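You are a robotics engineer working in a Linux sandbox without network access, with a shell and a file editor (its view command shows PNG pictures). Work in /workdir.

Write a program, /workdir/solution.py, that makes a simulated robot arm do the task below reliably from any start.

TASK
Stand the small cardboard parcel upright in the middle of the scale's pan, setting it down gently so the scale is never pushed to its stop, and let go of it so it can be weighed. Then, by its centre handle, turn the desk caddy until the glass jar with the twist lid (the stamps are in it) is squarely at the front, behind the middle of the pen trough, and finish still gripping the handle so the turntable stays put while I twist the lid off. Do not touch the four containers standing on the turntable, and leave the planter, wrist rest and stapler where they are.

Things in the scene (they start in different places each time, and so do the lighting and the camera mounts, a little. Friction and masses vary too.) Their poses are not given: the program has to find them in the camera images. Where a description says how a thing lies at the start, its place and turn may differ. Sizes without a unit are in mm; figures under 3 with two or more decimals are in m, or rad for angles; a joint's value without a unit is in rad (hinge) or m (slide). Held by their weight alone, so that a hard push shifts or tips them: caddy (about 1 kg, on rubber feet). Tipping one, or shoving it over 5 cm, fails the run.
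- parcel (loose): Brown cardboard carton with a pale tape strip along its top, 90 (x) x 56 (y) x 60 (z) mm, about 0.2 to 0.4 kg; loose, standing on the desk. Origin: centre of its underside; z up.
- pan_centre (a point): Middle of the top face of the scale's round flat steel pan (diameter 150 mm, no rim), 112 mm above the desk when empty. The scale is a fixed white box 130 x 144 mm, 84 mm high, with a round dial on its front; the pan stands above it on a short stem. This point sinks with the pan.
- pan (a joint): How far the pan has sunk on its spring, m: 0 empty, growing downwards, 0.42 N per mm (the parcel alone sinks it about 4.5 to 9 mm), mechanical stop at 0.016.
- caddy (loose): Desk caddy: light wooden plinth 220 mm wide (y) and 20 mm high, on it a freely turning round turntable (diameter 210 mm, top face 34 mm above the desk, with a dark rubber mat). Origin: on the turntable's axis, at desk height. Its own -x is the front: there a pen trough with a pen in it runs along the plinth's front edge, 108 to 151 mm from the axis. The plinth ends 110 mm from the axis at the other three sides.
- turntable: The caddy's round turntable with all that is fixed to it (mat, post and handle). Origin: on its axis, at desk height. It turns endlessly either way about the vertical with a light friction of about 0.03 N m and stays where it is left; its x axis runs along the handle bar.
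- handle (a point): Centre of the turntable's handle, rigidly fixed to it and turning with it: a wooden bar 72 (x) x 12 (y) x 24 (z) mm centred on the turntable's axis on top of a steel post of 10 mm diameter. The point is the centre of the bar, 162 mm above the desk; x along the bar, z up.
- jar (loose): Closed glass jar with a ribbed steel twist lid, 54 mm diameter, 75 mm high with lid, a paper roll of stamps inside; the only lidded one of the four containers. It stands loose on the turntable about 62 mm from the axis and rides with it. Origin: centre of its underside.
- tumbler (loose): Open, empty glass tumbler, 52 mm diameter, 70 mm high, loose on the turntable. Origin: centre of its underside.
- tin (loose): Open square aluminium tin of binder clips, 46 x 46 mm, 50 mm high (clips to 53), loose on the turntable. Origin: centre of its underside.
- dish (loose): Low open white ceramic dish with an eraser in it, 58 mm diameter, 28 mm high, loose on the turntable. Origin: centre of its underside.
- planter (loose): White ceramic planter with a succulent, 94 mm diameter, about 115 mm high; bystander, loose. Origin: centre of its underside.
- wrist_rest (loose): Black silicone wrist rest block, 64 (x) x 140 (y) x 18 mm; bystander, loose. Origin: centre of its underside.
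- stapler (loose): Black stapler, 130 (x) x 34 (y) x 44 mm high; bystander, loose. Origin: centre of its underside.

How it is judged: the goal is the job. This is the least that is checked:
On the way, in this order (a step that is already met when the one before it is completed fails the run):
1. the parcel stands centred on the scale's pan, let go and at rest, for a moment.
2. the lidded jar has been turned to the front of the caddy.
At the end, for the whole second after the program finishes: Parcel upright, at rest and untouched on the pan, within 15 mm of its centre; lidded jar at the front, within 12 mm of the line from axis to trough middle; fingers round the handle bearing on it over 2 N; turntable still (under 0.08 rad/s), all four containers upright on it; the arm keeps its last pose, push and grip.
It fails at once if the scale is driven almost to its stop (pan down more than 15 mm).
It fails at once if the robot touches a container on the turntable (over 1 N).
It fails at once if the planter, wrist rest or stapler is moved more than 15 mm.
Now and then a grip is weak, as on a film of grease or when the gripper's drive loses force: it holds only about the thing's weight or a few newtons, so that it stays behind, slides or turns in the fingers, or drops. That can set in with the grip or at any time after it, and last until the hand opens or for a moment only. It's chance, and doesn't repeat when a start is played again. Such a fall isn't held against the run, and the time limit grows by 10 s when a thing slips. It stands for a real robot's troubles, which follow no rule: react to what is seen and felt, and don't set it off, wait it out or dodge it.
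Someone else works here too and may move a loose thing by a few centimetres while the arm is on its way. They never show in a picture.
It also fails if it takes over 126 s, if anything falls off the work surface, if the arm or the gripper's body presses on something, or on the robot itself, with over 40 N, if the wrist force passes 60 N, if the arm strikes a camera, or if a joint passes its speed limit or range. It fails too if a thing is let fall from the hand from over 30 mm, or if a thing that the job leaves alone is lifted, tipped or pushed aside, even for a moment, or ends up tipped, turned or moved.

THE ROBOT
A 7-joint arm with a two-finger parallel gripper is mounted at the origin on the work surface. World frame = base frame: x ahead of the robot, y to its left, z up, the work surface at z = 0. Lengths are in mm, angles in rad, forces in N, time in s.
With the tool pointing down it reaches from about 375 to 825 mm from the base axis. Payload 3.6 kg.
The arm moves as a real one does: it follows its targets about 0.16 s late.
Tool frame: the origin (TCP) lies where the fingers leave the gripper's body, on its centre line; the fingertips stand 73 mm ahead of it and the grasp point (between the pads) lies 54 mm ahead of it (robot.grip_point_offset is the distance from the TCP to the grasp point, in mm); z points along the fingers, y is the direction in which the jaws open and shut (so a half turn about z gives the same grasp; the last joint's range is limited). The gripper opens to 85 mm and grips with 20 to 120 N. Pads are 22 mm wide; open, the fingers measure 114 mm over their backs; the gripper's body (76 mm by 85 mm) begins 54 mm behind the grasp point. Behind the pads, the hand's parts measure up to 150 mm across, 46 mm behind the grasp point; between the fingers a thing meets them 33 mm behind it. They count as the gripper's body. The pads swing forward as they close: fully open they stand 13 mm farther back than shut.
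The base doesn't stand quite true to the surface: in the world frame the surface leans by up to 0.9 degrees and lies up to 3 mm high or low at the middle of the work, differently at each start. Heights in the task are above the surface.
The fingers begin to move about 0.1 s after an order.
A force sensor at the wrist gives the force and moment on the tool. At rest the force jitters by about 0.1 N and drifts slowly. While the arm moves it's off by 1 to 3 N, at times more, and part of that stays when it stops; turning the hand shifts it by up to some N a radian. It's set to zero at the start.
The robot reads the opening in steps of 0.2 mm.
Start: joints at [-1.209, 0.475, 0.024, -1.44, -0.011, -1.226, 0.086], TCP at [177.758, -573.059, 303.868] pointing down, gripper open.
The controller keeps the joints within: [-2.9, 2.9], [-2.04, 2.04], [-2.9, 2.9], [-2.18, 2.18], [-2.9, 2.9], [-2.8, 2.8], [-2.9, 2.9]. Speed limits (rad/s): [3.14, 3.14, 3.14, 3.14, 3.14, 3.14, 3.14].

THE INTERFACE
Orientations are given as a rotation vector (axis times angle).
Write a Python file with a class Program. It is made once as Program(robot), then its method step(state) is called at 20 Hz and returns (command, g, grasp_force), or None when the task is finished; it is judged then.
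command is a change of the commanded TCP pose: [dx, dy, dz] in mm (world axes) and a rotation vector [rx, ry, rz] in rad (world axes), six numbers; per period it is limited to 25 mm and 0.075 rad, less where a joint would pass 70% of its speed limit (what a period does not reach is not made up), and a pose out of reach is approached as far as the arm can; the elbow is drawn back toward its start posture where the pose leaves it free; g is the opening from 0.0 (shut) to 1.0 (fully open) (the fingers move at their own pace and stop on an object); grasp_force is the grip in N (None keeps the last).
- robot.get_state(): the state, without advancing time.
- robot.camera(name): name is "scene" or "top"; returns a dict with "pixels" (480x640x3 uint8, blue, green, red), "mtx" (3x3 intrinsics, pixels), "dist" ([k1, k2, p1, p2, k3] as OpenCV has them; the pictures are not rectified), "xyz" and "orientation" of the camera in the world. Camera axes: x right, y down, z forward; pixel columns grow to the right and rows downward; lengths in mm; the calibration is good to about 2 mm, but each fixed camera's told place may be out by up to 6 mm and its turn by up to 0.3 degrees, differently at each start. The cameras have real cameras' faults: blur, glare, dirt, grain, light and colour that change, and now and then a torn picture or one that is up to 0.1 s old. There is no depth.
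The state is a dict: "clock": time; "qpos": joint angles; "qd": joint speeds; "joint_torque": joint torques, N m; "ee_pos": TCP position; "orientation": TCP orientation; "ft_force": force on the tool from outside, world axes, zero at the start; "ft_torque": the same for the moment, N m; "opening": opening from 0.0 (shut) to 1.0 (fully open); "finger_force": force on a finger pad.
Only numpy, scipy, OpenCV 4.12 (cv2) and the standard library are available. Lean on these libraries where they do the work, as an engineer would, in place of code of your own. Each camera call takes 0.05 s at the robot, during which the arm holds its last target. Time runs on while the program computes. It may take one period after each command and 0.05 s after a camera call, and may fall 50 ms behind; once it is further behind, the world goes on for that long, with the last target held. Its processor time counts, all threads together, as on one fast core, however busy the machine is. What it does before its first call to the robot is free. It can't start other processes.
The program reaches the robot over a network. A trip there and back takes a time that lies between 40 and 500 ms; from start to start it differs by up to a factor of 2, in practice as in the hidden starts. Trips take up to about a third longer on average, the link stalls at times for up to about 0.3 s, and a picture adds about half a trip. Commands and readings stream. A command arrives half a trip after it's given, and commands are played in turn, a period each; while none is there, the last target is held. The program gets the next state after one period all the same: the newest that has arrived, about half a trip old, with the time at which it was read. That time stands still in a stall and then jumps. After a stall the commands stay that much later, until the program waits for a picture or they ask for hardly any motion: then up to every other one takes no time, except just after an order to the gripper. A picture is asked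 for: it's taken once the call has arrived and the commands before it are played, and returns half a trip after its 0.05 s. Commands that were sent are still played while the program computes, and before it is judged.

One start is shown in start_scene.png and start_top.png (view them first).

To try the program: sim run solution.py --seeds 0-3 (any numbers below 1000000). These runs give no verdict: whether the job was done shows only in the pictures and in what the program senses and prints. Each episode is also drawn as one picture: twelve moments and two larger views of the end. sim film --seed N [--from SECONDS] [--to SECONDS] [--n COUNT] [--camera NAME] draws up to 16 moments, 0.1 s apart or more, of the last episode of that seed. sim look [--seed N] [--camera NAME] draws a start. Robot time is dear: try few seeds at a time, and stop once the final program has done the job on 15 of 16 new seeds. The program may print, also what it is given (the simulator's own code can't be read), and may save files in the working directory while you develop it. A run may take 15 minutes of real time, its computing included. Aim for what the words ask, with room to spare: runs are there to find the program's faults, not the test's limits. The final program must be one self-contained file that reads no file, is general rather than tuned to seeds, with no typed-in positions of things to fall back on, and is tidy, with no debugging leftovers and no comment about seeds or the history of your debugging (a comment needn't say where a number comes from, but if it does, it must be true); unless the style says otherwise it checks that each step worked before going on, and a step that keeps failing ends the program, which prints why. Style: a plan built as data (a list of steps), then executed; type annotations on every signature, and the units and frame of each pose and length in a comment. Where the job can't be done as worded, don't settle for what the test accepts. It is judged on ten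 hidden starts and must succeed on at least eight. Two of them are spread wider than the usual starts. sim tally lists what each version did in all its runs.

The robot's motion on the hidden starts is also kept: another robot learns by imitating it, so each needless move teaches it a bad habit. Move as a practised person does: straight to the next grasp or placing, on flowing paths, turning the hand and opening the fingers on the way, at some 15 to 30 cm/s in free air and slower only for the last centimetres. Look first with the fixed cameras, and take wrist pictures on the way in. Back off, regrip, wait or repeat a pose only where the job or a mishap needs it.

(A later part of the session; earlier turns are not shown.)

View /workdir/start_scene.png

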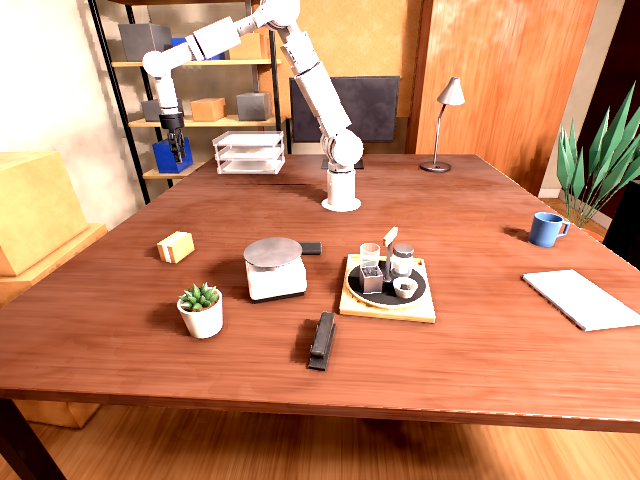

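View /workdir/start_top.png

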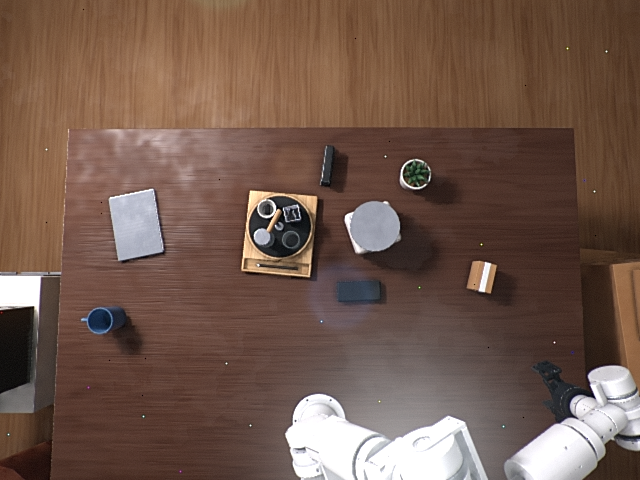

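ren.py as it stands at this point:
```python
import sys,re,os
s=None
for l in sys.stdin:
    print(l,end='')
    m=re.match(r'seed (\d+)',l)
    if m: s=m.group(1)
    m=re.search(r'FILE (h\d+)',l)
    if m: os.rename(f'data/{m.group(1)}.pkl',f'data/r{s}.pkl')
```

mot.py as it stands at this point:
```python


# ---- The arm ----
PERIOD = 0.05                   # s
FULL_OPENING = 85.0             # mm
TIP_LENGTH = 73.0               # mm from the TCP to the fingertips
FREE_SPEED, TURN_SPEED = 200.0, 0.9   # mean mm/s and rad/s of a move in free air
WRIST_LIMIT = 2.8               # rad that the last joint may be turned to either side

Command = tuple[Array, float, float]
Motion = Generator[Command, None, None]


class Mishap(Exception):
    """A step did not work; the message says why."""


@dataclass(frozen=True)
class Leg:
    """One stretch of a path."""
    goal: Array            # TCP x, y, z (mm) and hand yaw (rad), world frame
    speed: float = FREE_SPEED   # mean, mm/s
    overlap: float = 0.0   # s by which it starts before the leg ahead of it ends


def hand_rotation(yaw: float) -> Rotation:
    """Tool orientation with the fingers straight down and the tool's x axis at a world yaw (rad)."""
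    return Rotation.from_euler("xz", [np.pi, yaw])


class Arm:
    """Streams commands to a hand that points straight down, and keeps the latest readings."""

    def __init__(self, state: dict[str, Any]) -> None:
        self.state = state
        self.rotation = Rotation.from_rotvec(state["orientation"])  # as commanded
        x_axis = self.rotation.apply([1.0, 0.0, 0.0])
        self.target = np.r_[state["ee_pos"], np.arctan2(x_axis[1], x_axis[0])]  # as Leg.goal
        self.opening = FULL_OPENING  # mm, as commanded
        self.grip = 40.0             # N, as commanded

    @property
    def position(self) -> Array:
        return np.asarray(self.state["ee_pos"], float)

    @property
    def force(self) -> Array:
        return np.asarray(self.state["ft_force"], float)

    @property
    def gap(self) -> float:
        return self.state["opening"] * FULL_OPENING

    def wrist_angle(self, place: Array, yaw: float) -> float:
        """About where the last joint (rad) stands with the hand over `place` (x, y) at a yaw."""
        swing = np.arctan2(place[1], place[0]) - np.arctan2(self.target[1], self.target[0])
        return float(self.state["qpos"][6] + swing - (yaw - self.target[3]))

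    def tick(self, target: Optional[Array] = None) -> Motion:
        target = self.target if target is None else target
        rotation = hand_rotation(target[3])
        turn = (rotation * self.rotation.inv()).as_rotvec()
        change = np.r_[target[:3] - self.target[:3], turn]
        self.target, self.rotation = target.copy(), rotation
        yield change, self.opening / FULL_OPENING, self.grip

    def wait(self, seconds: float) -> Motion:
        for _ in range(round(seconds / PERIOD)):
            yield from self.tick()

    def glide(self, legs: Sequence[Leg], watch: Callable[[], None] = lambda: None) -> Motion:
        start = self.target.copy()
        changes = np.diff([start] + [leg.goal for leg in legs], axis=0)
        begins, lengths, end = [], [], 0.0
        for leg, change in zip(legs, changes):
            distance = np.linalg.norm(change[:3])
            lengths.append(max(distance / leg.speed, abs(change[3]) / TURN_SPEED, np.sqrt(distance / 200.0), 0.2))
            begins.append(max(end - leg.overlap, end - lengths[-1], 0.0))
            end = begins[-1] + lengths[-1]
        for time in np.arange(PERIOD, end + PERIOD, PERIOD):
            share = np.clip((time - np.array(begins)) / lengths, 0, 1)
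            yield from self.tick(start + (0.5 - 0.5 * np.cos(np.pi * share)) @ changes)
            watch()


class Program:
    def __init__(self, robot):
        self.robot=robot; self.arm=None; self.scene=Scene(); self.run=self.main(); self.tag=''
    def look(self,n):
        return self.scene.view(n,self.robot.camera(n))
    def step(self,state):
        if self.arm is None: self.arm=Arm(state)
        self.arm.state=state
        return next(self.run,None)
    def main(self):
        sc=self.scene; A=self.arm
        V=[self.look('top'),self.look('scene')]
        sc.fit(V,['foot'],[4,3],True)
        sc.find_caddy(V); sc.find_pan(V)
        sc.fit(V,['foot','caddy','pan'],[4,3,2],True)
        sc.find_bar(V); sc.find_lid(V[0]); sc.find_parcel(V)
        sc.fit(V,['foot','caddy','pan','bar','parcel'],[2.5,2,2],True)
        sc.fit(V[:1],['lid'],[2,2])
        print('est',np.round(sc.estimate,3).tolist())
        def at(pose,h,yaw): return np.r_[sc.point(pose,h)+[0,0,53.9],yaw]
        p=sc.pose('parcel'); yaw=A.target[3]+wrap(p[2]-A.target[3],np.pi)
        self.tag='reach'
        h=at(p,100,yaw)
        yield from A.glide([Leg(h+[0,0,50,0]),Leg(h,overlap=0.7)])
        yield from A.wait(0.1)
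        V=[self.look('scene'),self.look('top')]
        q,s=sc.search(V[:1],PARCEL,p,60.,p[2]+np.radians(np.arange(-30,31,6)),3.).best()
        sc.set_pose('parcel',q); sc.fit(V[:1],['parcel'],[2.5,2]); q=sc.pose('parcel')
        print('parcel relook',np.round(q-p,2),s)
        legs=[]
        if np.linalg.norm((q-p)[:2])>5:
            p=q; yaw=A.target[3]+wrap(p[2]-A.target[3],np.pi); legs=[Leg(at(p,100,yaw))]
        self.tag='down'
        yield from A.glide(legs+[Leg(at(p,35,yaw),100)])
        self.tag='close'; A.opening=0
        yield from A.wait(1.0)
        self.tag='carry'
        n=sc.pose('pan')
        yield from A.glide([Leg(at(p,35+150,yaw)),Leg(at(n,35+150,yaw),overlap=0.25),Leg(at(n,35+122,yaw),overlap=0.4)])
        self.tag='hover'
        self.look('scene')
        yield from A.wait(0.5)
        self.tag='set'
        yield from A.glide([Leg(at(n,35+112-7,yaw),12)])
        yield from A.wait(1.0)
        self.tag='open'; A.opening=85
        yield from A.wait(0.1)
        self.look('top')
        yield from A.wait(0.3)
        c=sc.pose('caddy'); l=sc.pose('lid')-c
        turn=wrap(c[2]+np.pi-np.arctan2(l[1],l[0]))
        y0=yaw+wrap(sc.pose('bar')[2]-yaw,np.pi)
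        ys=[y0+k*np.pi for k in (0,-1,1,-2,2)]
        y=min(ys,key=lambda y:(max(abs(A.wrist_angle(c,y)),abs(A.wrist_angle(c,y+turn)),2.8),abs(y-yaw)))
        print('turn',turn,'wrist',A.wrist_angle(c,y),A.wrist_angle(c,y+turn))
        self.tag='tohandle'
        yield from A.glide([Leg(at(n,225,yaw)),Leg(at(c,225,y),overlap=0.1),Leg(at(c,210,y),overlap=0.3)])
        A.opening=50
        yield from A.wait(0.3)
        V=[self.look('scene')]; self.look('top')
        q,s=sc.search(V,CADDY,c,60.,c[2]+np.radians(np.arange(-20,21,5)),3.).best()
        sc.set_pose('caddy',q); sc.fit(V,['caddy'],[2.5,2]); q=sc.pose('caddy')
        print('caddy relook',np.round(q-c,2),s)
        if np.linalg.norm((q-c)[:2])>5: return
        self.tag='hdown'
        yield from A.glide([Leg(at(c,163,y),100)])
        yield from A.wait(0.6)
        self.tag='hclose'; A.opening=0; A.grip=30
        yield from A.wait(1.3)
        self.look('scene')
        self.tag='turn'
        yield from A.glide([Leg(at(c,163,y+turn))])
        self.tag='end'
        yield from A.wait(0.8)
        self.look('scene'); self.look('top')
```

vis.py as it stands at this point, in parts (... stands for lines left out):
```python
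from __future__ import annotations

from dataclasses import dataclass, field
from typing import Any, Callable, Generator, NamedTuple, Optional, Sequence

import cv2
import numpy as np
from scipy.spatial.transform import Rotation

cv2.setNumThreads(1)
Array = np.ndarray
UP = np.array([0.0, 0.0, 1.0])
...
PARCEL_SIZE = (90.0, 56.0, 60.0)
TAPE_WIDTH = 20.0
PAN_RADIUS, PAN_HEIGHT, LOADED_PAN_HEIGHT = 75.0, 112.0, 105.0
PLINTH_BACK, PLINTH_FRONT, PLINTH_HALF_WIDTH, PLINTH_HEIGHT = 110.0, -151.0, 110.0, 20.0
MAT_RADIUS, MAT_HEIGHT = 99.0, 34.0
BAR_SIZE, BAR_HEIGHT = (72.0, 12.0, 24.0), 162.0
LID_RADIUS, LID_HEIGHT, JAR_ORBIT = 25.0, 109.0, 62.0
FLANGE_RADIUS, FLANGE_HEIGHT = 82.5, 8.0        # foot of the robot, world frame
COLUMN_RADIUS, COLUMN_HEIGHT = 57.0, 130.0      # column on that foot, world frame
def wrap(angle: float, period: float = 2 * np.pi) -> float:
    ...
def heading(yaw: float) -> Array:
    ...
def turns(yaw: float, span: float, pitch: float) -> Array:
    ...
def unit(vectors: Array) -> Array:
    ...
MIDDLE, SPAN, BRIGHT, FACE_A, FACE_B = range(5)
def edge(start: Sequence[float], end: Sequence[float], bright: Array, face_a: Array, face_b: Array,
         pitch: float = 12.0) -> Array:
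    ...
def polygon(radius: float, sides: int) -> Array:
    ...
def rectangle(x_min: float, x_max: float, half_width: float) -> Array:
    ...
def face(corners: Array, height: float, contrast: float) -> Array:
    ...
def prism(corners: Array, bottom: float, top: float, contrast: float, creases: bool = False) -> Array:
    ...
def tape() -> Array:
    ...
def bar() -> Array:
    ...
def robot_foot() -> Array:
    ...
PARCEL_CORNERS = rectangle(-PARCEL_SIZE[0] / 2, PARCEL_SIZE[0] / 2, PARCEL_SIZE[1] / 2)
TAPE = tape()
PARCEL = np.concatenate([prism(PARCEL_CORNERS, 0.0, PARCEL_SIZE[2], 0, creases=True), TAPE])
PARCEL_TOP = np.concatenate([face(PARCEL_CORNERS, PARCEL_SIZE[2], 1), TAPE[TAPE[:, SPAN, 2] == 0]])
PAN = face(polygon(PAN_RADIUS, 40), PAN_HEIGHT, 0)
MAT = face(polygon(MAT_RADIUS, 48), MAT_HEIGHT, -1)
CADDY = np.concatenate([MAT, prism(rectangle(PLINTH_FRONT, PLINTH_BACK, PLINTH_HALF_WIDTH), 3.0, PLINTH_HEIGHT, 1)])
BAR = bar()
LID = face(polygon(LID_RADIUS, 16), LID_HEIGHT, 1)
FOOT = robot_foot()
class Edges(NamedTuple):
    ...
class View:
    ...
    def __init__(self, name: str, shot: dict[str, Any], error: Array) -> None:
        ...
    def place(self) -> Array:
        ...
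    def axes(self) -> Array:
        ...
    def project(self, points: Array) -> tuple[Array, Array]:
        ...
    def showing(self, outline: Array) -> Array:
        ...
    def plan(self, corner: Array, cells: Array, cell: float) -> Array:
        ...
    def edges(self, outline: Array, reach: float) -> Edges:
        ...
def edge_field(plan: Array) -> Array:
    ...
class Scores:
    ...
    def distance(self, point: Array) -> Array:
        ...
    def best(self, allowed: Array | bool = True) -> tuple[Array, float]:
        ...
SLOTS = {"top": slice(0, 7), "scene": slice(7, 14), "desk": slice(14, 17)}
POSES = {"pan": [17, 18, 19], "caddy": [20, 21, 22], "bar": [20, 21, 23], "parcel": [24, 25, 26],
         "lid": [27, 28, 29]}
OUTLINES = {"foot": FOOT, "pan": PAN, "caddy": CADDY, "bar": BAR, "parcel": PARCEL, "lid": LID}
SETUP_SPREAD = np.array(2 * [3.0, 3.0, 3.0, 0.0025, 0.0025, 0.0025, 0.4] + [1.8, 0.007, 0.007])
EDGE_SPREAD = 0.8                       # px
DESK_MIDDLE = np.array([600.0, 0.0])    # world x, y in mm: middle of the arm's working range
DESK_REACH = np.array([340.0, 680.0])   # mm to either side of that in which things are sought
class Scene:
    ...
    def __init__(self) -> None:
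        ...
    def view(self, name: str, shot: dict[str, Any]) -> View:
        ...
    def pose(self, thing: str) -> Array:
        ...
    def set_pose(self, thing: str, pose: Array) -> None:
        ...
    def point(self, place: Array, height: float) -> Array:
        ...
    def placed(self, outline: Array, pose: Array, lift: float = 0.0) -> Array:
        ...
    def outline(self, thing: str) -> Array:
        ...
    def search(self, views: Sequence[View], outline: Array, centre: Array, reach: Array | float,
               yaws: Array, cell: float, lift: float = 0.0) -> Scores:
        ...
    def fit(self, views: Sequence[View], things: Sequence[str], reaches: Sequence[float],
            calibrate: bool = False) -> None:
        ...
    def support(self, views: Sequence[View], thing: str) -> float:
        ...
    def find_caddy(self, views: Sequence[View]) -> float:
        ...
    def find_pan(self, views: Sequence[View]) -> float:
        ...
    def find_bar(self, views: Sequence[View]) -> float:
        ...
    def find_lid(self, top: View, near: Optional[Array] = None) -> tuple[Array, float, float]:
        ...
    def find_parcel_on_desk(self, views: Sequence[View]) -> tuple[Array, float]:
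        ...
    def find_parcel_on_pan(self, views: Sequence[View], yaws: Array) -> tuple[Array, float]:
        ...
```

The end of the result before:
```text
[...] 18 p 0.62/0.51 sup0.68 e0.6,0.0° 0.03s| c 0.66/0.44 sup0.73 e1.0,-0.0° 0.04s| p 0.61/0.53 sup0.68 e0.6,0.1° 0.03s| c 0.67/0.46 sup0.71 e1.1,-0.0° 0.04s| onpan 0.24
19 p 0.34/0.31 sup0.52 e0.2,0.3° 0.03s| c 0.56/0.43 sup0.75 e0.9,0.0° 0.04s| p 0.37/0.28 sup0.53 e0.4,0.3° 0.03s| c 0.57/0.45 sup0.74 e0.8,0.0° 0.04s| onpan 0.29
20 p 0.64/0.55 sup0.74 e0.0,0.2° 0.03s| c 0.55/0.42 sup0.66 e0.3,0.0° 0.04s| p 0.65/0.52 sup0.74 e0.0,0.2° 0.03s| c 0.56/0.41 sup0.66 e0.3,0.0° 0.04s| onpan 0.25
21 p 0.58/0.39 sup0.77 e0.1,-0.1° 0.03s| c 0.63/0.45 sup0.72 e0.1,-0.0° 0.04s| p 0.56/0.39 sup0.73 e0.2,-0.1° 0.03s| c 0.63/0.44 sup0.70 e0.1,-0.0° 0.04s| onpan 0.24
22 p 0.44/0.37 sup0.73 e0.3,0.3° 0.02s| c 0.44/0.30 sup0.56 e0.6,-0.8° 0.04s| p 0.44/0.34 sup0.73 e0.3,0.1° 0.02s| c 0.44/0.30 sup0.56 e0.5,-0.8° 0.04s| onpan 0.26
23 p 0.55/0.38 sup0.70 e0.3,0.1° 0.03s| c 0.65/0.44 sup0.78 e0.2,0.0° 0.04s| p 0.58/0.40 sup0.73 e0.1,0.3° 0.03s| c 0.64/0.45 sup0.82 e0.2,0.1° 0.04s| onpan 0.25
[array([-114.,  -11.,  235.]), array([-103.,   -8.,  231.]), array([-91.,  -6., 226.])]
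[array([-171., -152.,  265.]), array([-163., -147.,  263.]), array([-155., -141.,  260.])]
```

```bash
cd /workdir; cat > mot.py <<'E'


# ---- The arm ----
PERIOD = 0.05                           # s between commands
FULL_OPENING = 85.0                     # mm between the pads
FREE_SPEED, TURN_SPEED = 200.0, 0.9     # mean mm/s and rad/s of a move in free air
NEAR_SPEED = 100.0                      # mean mm/s over the last centimetres
WRIST_LIMIT = 2.8                       # rad that the last joint is asked to turn to either side

Command = tuple[Array, float, float]    # pose change (mm, rad; world axes), opening (0 to 1), grip (N)
Motion = Iterator[Command]


class Mishap(Exception):
    """A step did not work; the message says why."""


@dataclass(frozen=True)
class Leg:
    """One stretch of a path."""
    goal: Array                         # hand pose: grasp point x, y, z (mm) and yaw (rad), world frame
    speed: float = FREE_SPEED           # mean, mm/s
    overlap: float = 0.0                # s by which it starts before the leg ahead of it ends
    opening: Optional[float] = None     # mm that the fingers go to from half way on


class Arm:
    """Streams commands to a hand that points straight down, and keeps the latest readings.

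    A hand pose is the grasp point's x, y, z (mm) and the yaw (rad) of the tool's x axis, world frame.
    """

    def __init__(self, state: dict[str, Any], grasp_offset: float) -> None:
        self.state = state
        self.grasp_offset = grasp_offset    # mm from the TCP down to the grasp point
        self.opening = FULL_OPENING         # mm, as commanded
        self.grip = 30.0                    # N, as commanded
        self.target = np.zeros(4)           # hand pose, as commanded
        self.synchronise()
        self.fz: deque[float] = deque(maxlen=12)  # latest upward forces on the hand, N

    @property
    def pose(self) -> Array:
        """The measured hand pose, its yaw on the same lap as the commanded one."""
        axes = Rotation.from_rotvec(self.state["orientation"]).as_matrix()
        yaw = self.target[3] + wrap(np.arctan2(axes[1, 0], axes[0, 0]) - self.target[3])
        return np.r_[self.state["ee_pos"] + self.grasp_offset * axes[:, 2], yaw]

    @property
    def gap(self) -> float:
        """Measured distance between the pads, mm."""
        return self.state["opening"] * FULL_OPENING

    @property
    def squeeze(self) -> float:
        """Measured force on a pad, N."""
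        return self.state["finger_force"]

    def lift_force(self, samples: int) -> float:
        """Upward force on the hand (N): the median of the latest samples."""
        return float(np.median(list(self.fz)[-samples:]))

    def wrist_angle(self, place: Array, yaw: float) -> float:
        """About where the last joint (rad) would stand with the hand over a place (x, y) at a yaw."""
        here = self.pose
        swing = np.arctan2(place[1], place[0]) - np.arctan2(here[1], here[0])
        return float(self.state["qpos"][6] + swing - (yaw - here[3]))

    def synchronise(self) -> None:
        """Take the measured pose for the commanded one, which the robot does not report."""
        self.target = self.pose
        self.rotation = Rotation.from_rotvec(self.state["orientation"])
        self.tcp = np.array(self.state["ee_pos"], float)

    def tick(self, target: Optional[Array] = None) -> Motion:
        """Command a hand pose, or the last one again, for one period."""
        if target is not None:
            self.target = target
        rotation = Rotation.from_euler("xz", [np.pi, self.target[3]])
        tcp = self.target[:3] + self.grasp_offset * UP
        change = np.r_[tcp - self.tcp, (rotation * self.rotation.inv()).as_rotvec()]
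        self.tcp, self.rotation = tcp, rotation
        yield change, self.opening / FULL_OPENING, self.grip
        self.fz.append(self.state["ft_force"][2])

    def until(self, done: Callable[[], bool], patience: float) -> Motion:
        """Hold the pose until a condition is met or `patience` seconds have passed."""
        for _ in range(round(patience / PERIOD)):
            yield from self.tick()
            if done():
                return

    def settle(self) -> Motion:
        """Let the arm catch up with its commands."""
        yield from self.until(lambda: np.abs(self.state["qd"]).max() < 0.008
                              and np.abs((self.pose - self.target) / [8.0, 8.0, 8.0, 0.03]).max() < 1, 1.5)

    def glide(self, legs: Sequence[Leg], trouble: Callable[[], str] = str) -> Motion:
        """Run through the legs, blended into one curve; brake and fail if `trouble` names any."""
        start = self.target
        changes = np.diff([start] + [leg.goal for leg in legs], axis=0)
        begins, lengths, end = [], [], 0.0  # s
        for leg, change in zip(legs, changes):
            distance = float(np.linalg.norm(change[:3]))
            lengths.append(max(distance / leg.speed, abs(change[3]) / TURN_SPEED,
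                               np.sqrt(distance / 200.0), np.sqrt(abs(change[3])), 2 * PERIOD))
            begins.append(max(end - leg.overlap, end - lengths[-1], 0.0))
            end = begins[-1] + lengths[-1]
        for time in np.arange(PERIOD, end + PERIOD, PERIOD):
            shares = np.clip((time - np.array(begins)) / lengths, 0, 1)
            for leg, share in zip(legs, shares):
                if share > 0.5 and leg.opening is not None:
                    self.opening = leg.opening
            before = self.target
            yield from self.tick(start + (0.5 - 0.5 * np.cos(np.pi * shares)) @ changes)
            if reason := trouble():
                stride = self.target - before
                for share in (0.75, 0.5, 0.25):
                    yield from self.tick(self.target + share * stride)
                raise Mishap(reason)

    def close_on(self, width: float, thing: str) -> Motion:
        """Shut the fingers and check that they bear on something `width` mm thick."""
        self.opening = 0.0
        yield from self.until(lambda: self.gap < width + 2.5 and self.squeeze > self.grip / 2, 1.6)
        if not self.holds(width):
            raise Mishap(f"no firm grip on the {thing}: gap {self.gap:.1f} mm, {self.squeeze:.0f} N")

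    def holds(self, width: float) -> bool:
        """Whether the pads bear squarely and firmly on something `width` mm thick."""
        return abs(self.gap - width) < 2.5 and self.squeeze > self.grip / 3

    def open_to(self, opening: float, clear: float) -> Motion:
        """Open the fingers to `opening` mm and check that they have passed `clear` mm."""
        self.opening = opening
        yield from self.until(lambda: self.gap > clear, 2.0)
        if self.gap <= clear:
            raise Mishap("the fingers do not open")


# ---- The job ----
# Heights of the grasp point, mm.
TRAVEL_HEIGHT = 215.0       # above the desk: the fingertips pass over everything on it
HANDLE_HOVER = 208.0        # above the desk: the fingertips are just above the bar
PARCEL_HOVER = 95.0         # above the parcel's underside: the open fingers are just above its top
PARCEL_GRASP = 35.0         # above the parcel's underside
CARRY_CLEARANCE, LANDING_CLEARANCE = 38.0, 20.0  # mm between parcel and pan: on the way, and before feeling for it
PAN_STIFFNESS = 0.42        # N/mm
PARCEL_WEIGHTS = (1.9, 4.0)  # N, least and most
HAND_HALF_SIZE = np.array([38.0, 75.0])  # mm along the tool's x and y
HANDLE_OPENING = 45.0       # mm
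PARCEL_TOLERANCE = 9.0      # mm from the pan's centre
JAR_TOLERANCE = 4.0         # mm along the jar's orbit from the front
GOOD_MATCH = 0.31           # least score of an outline that counts as found


def require(condition: bool, reason: str) -> None:
    if not condition:
        raise Mishap(reason)


class Job:
    """The actions of the plan. Each one yields commands and raises Mishap if it has not worked."""

    def __init__(self, robot: Any, state: dict[str, Any]) -> None:
        self.robot = robot
        self.arm = Arm(state, robot.grip_point_offset)
        self.scene = Scene()
        self.empty_force = 0.0          # upward force on the empty hand, N
        self.hold = np.zeros(2)         # grasp point from the parcel's origin: along it and above it, mm
        self.parcel_centred = False
        self.glance: Optional[View] = None  # scene picture taken above the handle

    def look(self, *names: str) -> list[View]:
        return [self.scene.view(name, self.robot.camera(name)) for name in names]

    def hand_pose(self, place: Array, height: float, yaw: float) -> Array:
        """Hand pose (world frame) `height` mm above the desk at a place (x, y)."""
        return np.r_[self.scene.point(place, height), yaw]

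    def risen(self, height: float) -> Array:
        """The commanded hand pose, raised to at least `height` mm above the desk."""
        x, y, z, yaw = self.arm.target
        return np.array([x, y, max(z, self.scene.point(self.arm.target, height)[2]), yaw])

    def hand_yaw(self, place: Array, yaw: float, turn: float = 0.0) -> float:
        """Of the half turns of a yaw (rad), the nearest from which the wrist can go on by `turn`."""
        now = self.arm.target[3]

        def cost(option: float) -> tuple[float, float, float]:
            at_start, at_end = (abs(self.arm.wrist_angle(place, option + t)) for t in (0.0, turn))
            return max(at_start, WRIST_LIMIT), max(at_end, WRIST_LIMIT), abs(option - now)

        return min(now + wrap(yaw - now, np.pi) + np.pi * np.arange(-2, 3), key=cost)

    def survey(self) -> Motion:
        """Find everything with both cameras, calibrating them on the robot's foot and on each other."""
        views = self.look("top", "scene")
        scene = self.scene = Scene()
        for view in views:
            view.error = scene.estimate[SLOTS[view.name]]
        scene.fit(views, ["foot"], [4, 3], calibrate=True)
        require(scene.find_caddy(views) > GOOD_MATCH, "the caddy is not in sight")
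        require(scene.find_pan(views) > GOOD_MATCH, "the scale's pan is not in sight")
        scene.fit(views, ["foot", "caddy", "pan"], [4, 3, 2], calibrate=True)
        require(scene.find_bar(views) > GOOD_MATCH, "the handle is not in sight")
        lid, _, lead = scene.find_lid(views[0])
        require(lead > 0.2, "the jar cannot be told from the other containers")
        parcel, score = scene.find_parcel_on_desk(views)
        require(score > GOOD_MATCH, "the parcel is not in sight")
        scene.set_pose("lid", lid)
        scene.set_pose("parcel", parcel)
        scene.fit(views, ["foot", "caddy", "pan", "bar", "parcel"], [2.5, 2, 2], calibrate=True)
        scene.fit(views[:1], ["lid"], [2, 2])
        yield from self.arm.tick()

    # -- The parcel --
    def parcel_pose(self, height: float) -> Array:
        """Hand pose `height` mm above the parcel's underside, shifted if the hand would brush the pan."""
        parcel = self.scene.pose("parcel")
        yaw = self.hand_yaw(parcel, parcel[2])
        place = parcel[:2]
        if self.scene.parcel_lift == 0:
            axes = np.array([heading(yaw), heading(yaw + np.pi / 2)])
            pan = axes @ (self.scene.pose("pan")[:2] - place)
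            apart = pan - np.clip(pan, -HAND_HALF_SIZE, HAND_HALF_SIZE)
            lacking = max(PAN_RADIUS + 5 - np.linalg.norm(apart), 0.0)
            place = place - np.clip(lacking * unit(apart), [-15, -10], [15, 10]) @ axes
        return self.hand_pose(place, self.scene.parcel_lift + height, yaw)

    def reach_parcel(self) -> Motion:
        """Swing to just above the parcel and look again, for it may have been moved meanwhile."""
        scene = self.scene
        hover = self.parcel_pose(PARCEL_HOVER)
        over = np.r_[hover[:2], max(hover[2], min(hover[2] + 55, self.arm.target[2])), hover[3]]
        yield from self.arm.glide([Leg(over, opening=FULL_OPENING), Leg(hover, NEAR_SPEED, overlap=0.45)])
        views, known = self.look("scene"), scene.pose("parcel")
        seen, score = scene.search(views, PARCEL, known, 66.0, turns(known[2], 36, 6), 3.0, scene.parcel_lift).best()
        if not same_pose(seen, known, 5.0, 0.15):
            require(score > GOOD_MATCH, "the parcel is no longer where it was")
            scene.set_pose("parcel", seen)
            scene.fit(views, ["parcel"], [2.5, 2])
        yield from self.arm.settle()
        self.arm.synchronise()

    def grip_parcel(self) -> Motion:
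        arm, scene = self.arm, self.scene
        self.empty_force = arm.lift_force(4)
        hover, grasp = self.parcel_pose(PARCEL_HOVER), self.parcel_pose(PARCEL_GRASP)
        yield from arm.glide([Leg(np.r_[grasp[:2], hover[2], grasp[3]], NEAR_SPEED), Leg(grasp, NEAR_SPEED, overlap=0.2)],
                             self.blocked)
        yield from arm.close_on(PARCEL_SIZE[1], "parcel")
        offset = arm.pose[:3] - scene.point(scene.pose("parcel"), scene.parcel_lift)
        self.hold = np.array([offset[:2] @ heading(grasp[3]), offset[2]])

    def blocked(self) -> str:
        return "the fingers have come down on something" if self.arm.lift_force(2) > self.empty_force + 12 else ""

    def dropped(self) -> str:
        return "the parcel has slipped out of the hand" if self.arm.gap < PARCEL_SIZE[1] - 10 else ""

    def pan_pose(self, clearance: float) -> Array:
        """Hand pose that holds the parcel's underside `clearance` mm above the empty pan's centre."""
        yaw = self.arm.target[3]
        place = self.scene.pose("pan")[:2] + self.hold[0] * heading(yaw)
        return self.hand_pose(place, PAN_HEIGHT + clearance + self.hold[1], yaw)

    def carry_parcel(self) -> Motion:
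        """Lift the parcel and swing it over the pan, high enough by the time it gets to the rim."""
        landing = self.pan_pose(LANDING_CLEARANCE)
        if self.scene.parcel_lift > 0:
            legs = [Leg(np.r_[self.arm.target[:2], landing[2:]], NEAR_SPEED), Leg(landing, NEAR_SPEED, overlap=0.1)]
        else:
            over = self.pan_pose(CARRY_CLEARANCE)
            room = np.linalg.norm(over[:2] - self.arm.target[:2]) - PAN_RADIUS - np.hypot(*PARCEL_SIZE[:2]) / 2
            legs = [Leg(np.r_[self.arm.target[:2], over[2:]]),
                    Leg(over, overlap=float(np.interp(room, [10, 150], [0.3, 0.65]))),
                    Leg(landing, NEAR_SPEED, overlap=0.35)]
        yield from self.arm.glide(legs, self.dropped)

    def set_parcel_down(self) -> Motion:
        """Lower the parcel until the pan's spring bears its weight, then let go.

        The commands lead the measured height only by the sinking that is still to come, so however
        late the readings are, the pan is not pushed further than the parcel alone sinks it.
        """
        arm = self.arm
        hanging = arm.lift_force(12)
        weight = float(np.clip(self.empty_force - hanging, *PARCEL_WEIGHTS))
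        touch = self.pan_pose(0.0)[2]
        for _ in range(round(7.0 / PERIOD)):
            require(not self.dropped(), self.dropped())
            height = arm.pose[2]
            unborne = weight - (arm.lift_force(3) - hanging)
            lead = unborne / PAN_STIFFNESS
            if unborne > 0.6 * weight and height > touch + 4:
                lead = max(lead, 10.0)
            goal = max(height - lead, touch - 12.0)
            if unborne < 0.35 * weight and abs(goal - arm.target[2]) < 0.7:
                break
            require(height > touch - 11.0 or unborne < 0.6 * weight, "the pan is not felt under the parcel")
            yield from arm.tick(arm.target + np.clip(0.6 * (goal - arm.target[2]), -2.0, 2.0) * np.r_[UP, 0.0])
        else:
            raise Mishap("the parcel does not come to rest on the pan")
        yield from arm.open_to(FULL_OPENING, PARCEL_SIZE[1] + 6)
        self.scene.parcel_lift = LOADED_PAN_HEIGHT
        self.scene.set_pose("parcel", np.r_[self.scene.pose("pan")[:2], arm.target[3]])

    def confirm_parcel(self) -> Motion:
        """Check, in the picture taken above the handle, that the parcel stands centred on the pan."""
        scene, views = self.scene, [self.glance]
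        pose, score = scene.find_parcel_on_pan(views, turns(scene.pose("parcel")[2], 18, 6))
        require(score > GOOD_MATCH, "the parcel is not seen standing on the pan")
        scene.set_pose("parcel", pose)
        scene.fit(views, ["parcel"], [2.5, 2])
        require(not self.parcel_astray(), "the parcel is off the pan's centre")
        yield from ()

    def parcel_astray(self) -> bool:
        """Whether the parcel has yet to be put on the middle of the pan."""
        scene = self.scene
        return scene.parcel_lift == 0 or np.linalg.norm((scene.pose("parcel") - scene.pose("pan"))[:2]) > PARCEL_TOLERANCE

    def let_go(self) -> Motion:
        """Open the hand and lift it clear."""
        yield from self.arm.open_to(FULL_OPENING, FULL_OPENING - 10)
        yield from self.arm.glide([Leg(self.risen(TRAVEL_HEIGHT))])

    def step_aside(self) -> Motion:
        """Swing the hand away from the caddy's side, out of the cameras' way."""
        x, y, z, yaw = self.risen(TRAVEL_HEIGHT)
        bearing = max(np.arctan2(y, x) - 0.5, -1.3)
        place = np.hypot(x, y) * heading(bearing)
        yield from self.arm.glide([Leg(np.r_[place, z, yaw + bearing - np.arctan2(y, x)])])

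    def find_parcel_again(self) -> Motion:
        """Seek the parcel on the desk and on the pan."""
        scene, views = self.scene, self.look("top", "scene")
        found = [(*scene.find_parcel_on_desk(views), 0.0),
                 (*scene.find_parcel_on_pan(views, turns(0.0, 90, 7.5)), LOADED_PAN_HEIGHT)]
        pose, score, lift = max(found, key=lambda match: match[1])
        require(score > GOOD_MATCH + 0.07, "the parcel is not seen standing upright on the desk or the pan")
        scene.parcel_lift = lift
        scene.set_pose("parcel", pose)
        scene.fit(views, ["parcel"], [2.5, 2, 2])
        yield from self.arm.tick()

    # -- The caddy --
    def turn_wanted(self) -> float:
        """The shortest turn (rad, about world z) that brings the jar to the caddy's front."""
        caddy = self.scene.pose("caddy")
        x, y = (self.scene.pose("lid") - caddy)[:2]
        return wrap(caddy[2] + np.pi - np.arctan2(y, x))

    def handle_pose(self, height: float) -> Array:
        """Hand pose on the turntable's axis, `height` mm above the desk, the pads parallel to the bar."""
        bar = self.scene.pose("bar")
        return self.hand_pose(bar, height, self.hand_yaw(bar, bar[2], self.turn_wanted()))

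    def carry_lid_along(self, bar_before: Array) -> None:
        """Move the jar's pose as the bar has moved since it was at `bar_before` (x, y, yaw)."""
        scene, bar = self.scene, self.scene.pose("bar")
        x, y = (scene.pose("lid") - bar_before)[:2]
        bearing = np.arctan2(y, x) + bar[2] - bar_before[2]
        scene.set_pose("lid", np.r_[bar[:2] + np.hypot(x, y) * heading(bearing), 0.0])

    def reach_handle(self) -> Motion:
        """Lift away, swing to just above the handle and take a picture there."""
        hover = self.handle_pose(HANDLE_HOVER)
        up = self.risen(TRAVEL_HEIGHT + 10)
        yield from self.arm.glide([Leg(up), Leg(np.r_[hover[:2], up[2], hover[3]], overlap=0.25, opening=HANDLE_OPENING),
                                   Leg(hover, NEAR_SPEED, overlap=0.4)])
        self.glance, = self.look("scene")

    def confirm_handle(self) -> Motion:
        """Follow the caddy and its turntable if the picture shows that they have been moved."""
        scene, views = self.scene, [self.glance]
        known, bar = scene.pose("caddy"), scene.pose("bar")
        seen, score = scene.search(views, CADDY, known, 66.0, turns(known[2], 24, 4), 3.0).best()
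        require(score > GOOD_MATCH, "the caddy is no longer in sight")
        if not same_pose(seen, known, 3.5, 0.05):
            scene.set_pose("caddy", seen)
            scene.fit(views, ["caddy"], [2.5, 2])
            scene.set_pose("bar", bar + scene.pose("caddy") - known)
            scene.fit(views, ["caddy", "bar"], [2.5, 2])
            self.carry_lid_along(bar)
        yield from self.arm.settle()
        self.arm.synchronise()

    def lower_to_handle(self) -> Motion:
        self.empty_force = self.arm.lift_force(4)
        yield from self.arm.glide([Leg(self.handle_pose(HANDLE_HOVER), NEAR_SPEED),
                                   Leg(self.handle_pose(BAR_HEIGHT), NEAR_SPEED, overlap=0.1)], self.blocked)

    def grip_handle(self) -> Motion:
        """Shut the fingers on the bar, which turns it exactly parallel to them."""
        yield from self.arm.close_on(BAR_SIZE[1], "handle")
        self.follow_hand()

    def follow_hand(self) -> None:
        """Turn the poses of bar and jar to agree with the hand that grips the bar."""
        bar = self.scene.pose("bar")
        self.scene.set_pose("bar", np.r_[bar[:2], bar[2] + wrap(self.arm.target[3] - bar[2], np.pi)])
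        self.carry_lid_along(bar)

    def loosened(self) -> str:
        return "" if self.arm.holds(BAR_SIZE[1]) else "the grip on the handle has gone weak"

    def turn_caddy(self) -> Motion:
        """Turn the hand about the turntable's axis until the jar is at the front, or the wrist's range ends."""
        arm, start, bar = self.arm, self.arm.target, self.scene.pose("bar")
        wrist = arm.wrist_angle(start, start[3])
        turn = float(np.clip(self.turn_wanted(), wrist - WRIST_LIMIT - 0.08, wrist + WRIST_LIMIT + 0.08))
        try:
            yield from arm.glide([Leg(start + [0.0, 0.0, 0.0, turn])], self.loosened)
            yield from arm.settle()
        finally:
            self.scene.set_pose("bar", bar + [0.0, 0.0, arm.target[3] - start[3]])
            self.carry_lid_along(bar)

    def ease_grip(self) -> Motion:
        """Open the fingers a little, to take hold of the bar afresh."""
        yield from self.arm.open_to(36.0, 30.0)

    def confirm_jar(self) -> Motion:
        """Check from above that the jar is at the front. If the arm hides it, the hand's yaw has to do."""
        scene, views = self.scene, self.look("top")
        expected = scene.pose("lid")
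        scene.fit(views, ["caddy"], [2.5, 2])
        lid, score, _ = scene.find_lid(views[0], expected)
        scene.set_pose("lid", lid)
        scene.fit(views, ["lid"], [2, 2])
        print("DBG lid", score, scene.support(views, "lid"), scene.pose("lid") - expected, self.turn_wanted() * JAR_ORBIT)
        if score < 0.7 or scene.support(views, "lid") < 0.5:
            scene.set_pose("lid", expected)
        astray = abs(self.turn_wanted()) * JAR_ORBIT
        require(astray < JAR_TOLERANCE, f"the jar is {astray:.0f} mm from the front")
        yield from ()

    def confirm_grip(self) -> Motion:
        yield from self.arm.tick()
        require(not self.loosened(), self.loosened())


def same_pose(a: Array, b: Array, distance: float, angle: float) -> bool:
    """Whether two poses (x, y, yaw) agree to within `distance` mm and `angle` rad."""
    return bool(np.linalg.norm(a[:2] - b[:2]) < distance and abs(wrap(a[2] - b[2])) < angle)


# ---- The plan ----
@dataclass(frozen=True)
class Step:
    """An action, and what to do if it fails: the remedies, then this step again or the plan from `resume` on."""
    name: str
    action: Callable[[Job], Motion]
    remedies: tuple[Step, ...] = ()
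    resume: Optional[str] = None
    needed: Optional[Callable[[Job], bool]] = None  # the step is skipped where this says no
    tries: int = 4


LET_GO = Step("let go and lift clear", Job.let_go)
STEP_ASIDE = Step("clear the cameras' view", Job.step_aside)
FIND_PARCEL = Step("find the parcel again", Job.find_parcel_again, (STEP_ASIDE,), tries=3)
EASE_GRIP = Step("ease the grip", Job.ease_grip)

PLAN = [
    Step("find everything", Job.survey, tries=8),
    Step("reach for the parcel", Job.reach_parcel, (LET_GO, STEP_ASIDE, FIND_PARCEL), needed=Job.parcel_astray),
    Step("grip the parcel", Job.grip_parcel, (LET_GO, FIND_PARCEL), "reach for the parcel", Job.parcel_astray),
    Step("carry the parcel", Job.carry_parcel, (LET_GO, FIND_PARCEL), "reach for the parcel", Job.parcel_astray),
    Step("set the parcel down", Job.set_parcel_down, (LET_GO, FIND_PARCEL), "reach for the parcel", Job.parcel_astray),
    Step("reach for the handle", Job.reach_handle),
    Step("confirm the parcel", Job.confirm_parcel, (FIND_PARCEL,), "reach for the parcel"),
    Step("confirm the handle", Job.confirm_handle, (), "reach for the handle"),
    Step("lower to the handle", Job.lower_to_handle, (LET_GO,), "reach for the handle"),
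    Step("grip the handle", Job.grip_handle, (EASE_GRIP,)),
    Step("turn the caddy", Job.turn_caddy, (EASE_GRIP,), "grip the handle"),
    Step("confirm the jar", Job.confirm_jar, (), "turn the caddy"),
    Step("confirm the grip", Job.confirm_grip, (EASE_GRIP,), "grip the handle"),
]


class Program:
    """Executes the plan, one command per call."""

    def __init__(self, robot: Any) -> None:
        self.robot = robot
        self.job: Optional[Job] = None
        self.commands = self.execute()

    def step(self, state: dict[str, Any]) -> Optional[Command]:
        if self.job is None:
            self.job = Job(self.robot, state)
        self.job.arm.state = state
        return next(self.commands, None)

    def execute(self) -> Motion:
        pending, failures = list(PLAN), Counter()
        while pending:
            step = pending.pop(0)
            if step.needed and not step.needed(self.job):
                continue
            self.current = step.name
            try:
                yield from step.action(self.job)
            except Mishap as mishap:
                failures[step.name] += 1
                print(f"{self.job.arm.state['clock']:.1f} s, could not {step.name}: {mishap}")
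                if failures[step.name] >= step.tries:
                    print(f"Stopped: '{step.name}' failed {step.tries} times.")
                    return
                if step.resume is None:
                    pending = [*step.remedies, step, *pending]
                else:
                    pending = [*step.remedies, *PLAN[[s.name for s in PLAN].index(step.resume):]]
        print("Done: the parcel is on the scale, the jar is at the front and the handle is held.")
E
sed -i 's/^from dataclasses import dataclass, field/from collections import Counter, deque\nfrom dataclasses import dataclass/; s/Callable, Generator, /Callable, Iterator, /' vis.py
cat vis.py mot.py logw.py > dev.py; time sim run dev.py --seeds 4-7 | python3 ren.py; python3 plot.py fgv 4 5 6 7
```

View /workdir/pics/p.png

```text
seed 4: ran (26.41 s, 0.58 s of it while the program computed)
  peaks (forces smoothed over 0.04 s; joint_speed as a share of its limit): {'wrist_N': 27.96, 'joint_speed': 0.51}
  printed:
    DBG lid 1.4003403186798096 0.989779319614172 [-1.50453957e+00 -2.29232803e-01 -1.24769121e-04] 1.8755207870566277
    Done: the parcel is on the scale, the jar is at the front and the handle is held.
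    FILE h4666883
seed 5: ran (20.26 s, 1.18 s of it while the program computed)
  peaks (forces smoothed over 0.04 s; joint_speed as a share of its limit): {'wrist_N': 24.35, 'joint_speed': 0.34}
  printed:
    DBG lid 1.3303831815719604 0.9799147248268127 [1.76913639e+00 7.99600366e-01 3.31126334e-04] 1.0495548576991478
    Done: the parcel is on the scale, the jar is at the front and the handle is held.
    FILE h4646485
seed 6: ran (23.97 s, 0.53 s of it while the program computed)
  peaks (forces smoothed over 0.04 s; joint_speed as a share of its limit): {'wrist_N': 27.47, 'joint_speed': 0.52}
  printed:
    DBG lid 1.3849049806594849 0.9877844341099262 [2.08009844e+00 9.47776180e-01 2.19890944e-04] 0.9048893195999117
    Done: the parcel is on the scale, the jar is at the front and the handle is held.
    FILE h5050419
seed 7: ran (21.52 s, 1.03 s of it while the program computed)
  peaks (forces smoothed over 0.04 s; joint_speed as a share of its limit): {'wrist_N': 25.88, 'joint_speed': 0.45}
  printed:
    DBG lid 0.6271080374717712 0.7387690059840679 [ 1.20816905e+00  2.24362714e+00 -1.61486676e-04] 2.1342892269726406
    Done: the parcel is on the scale, the jar is at the front and the handle is held.
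    FILE h4422915
seed 4 drawn, picture: /workdir/pics/film_32_4.png
seed 5 drawn, picture: /workdir/pics/film_32_5.png
seed 6 drawn, picture: /workdir/pics/film_32_6.png
seed 7 drawn, picture: /workdir/pics/film_32_7.png
4 run

real	0m26.931s
user	0m0.056s
sys	0m0.016s
```

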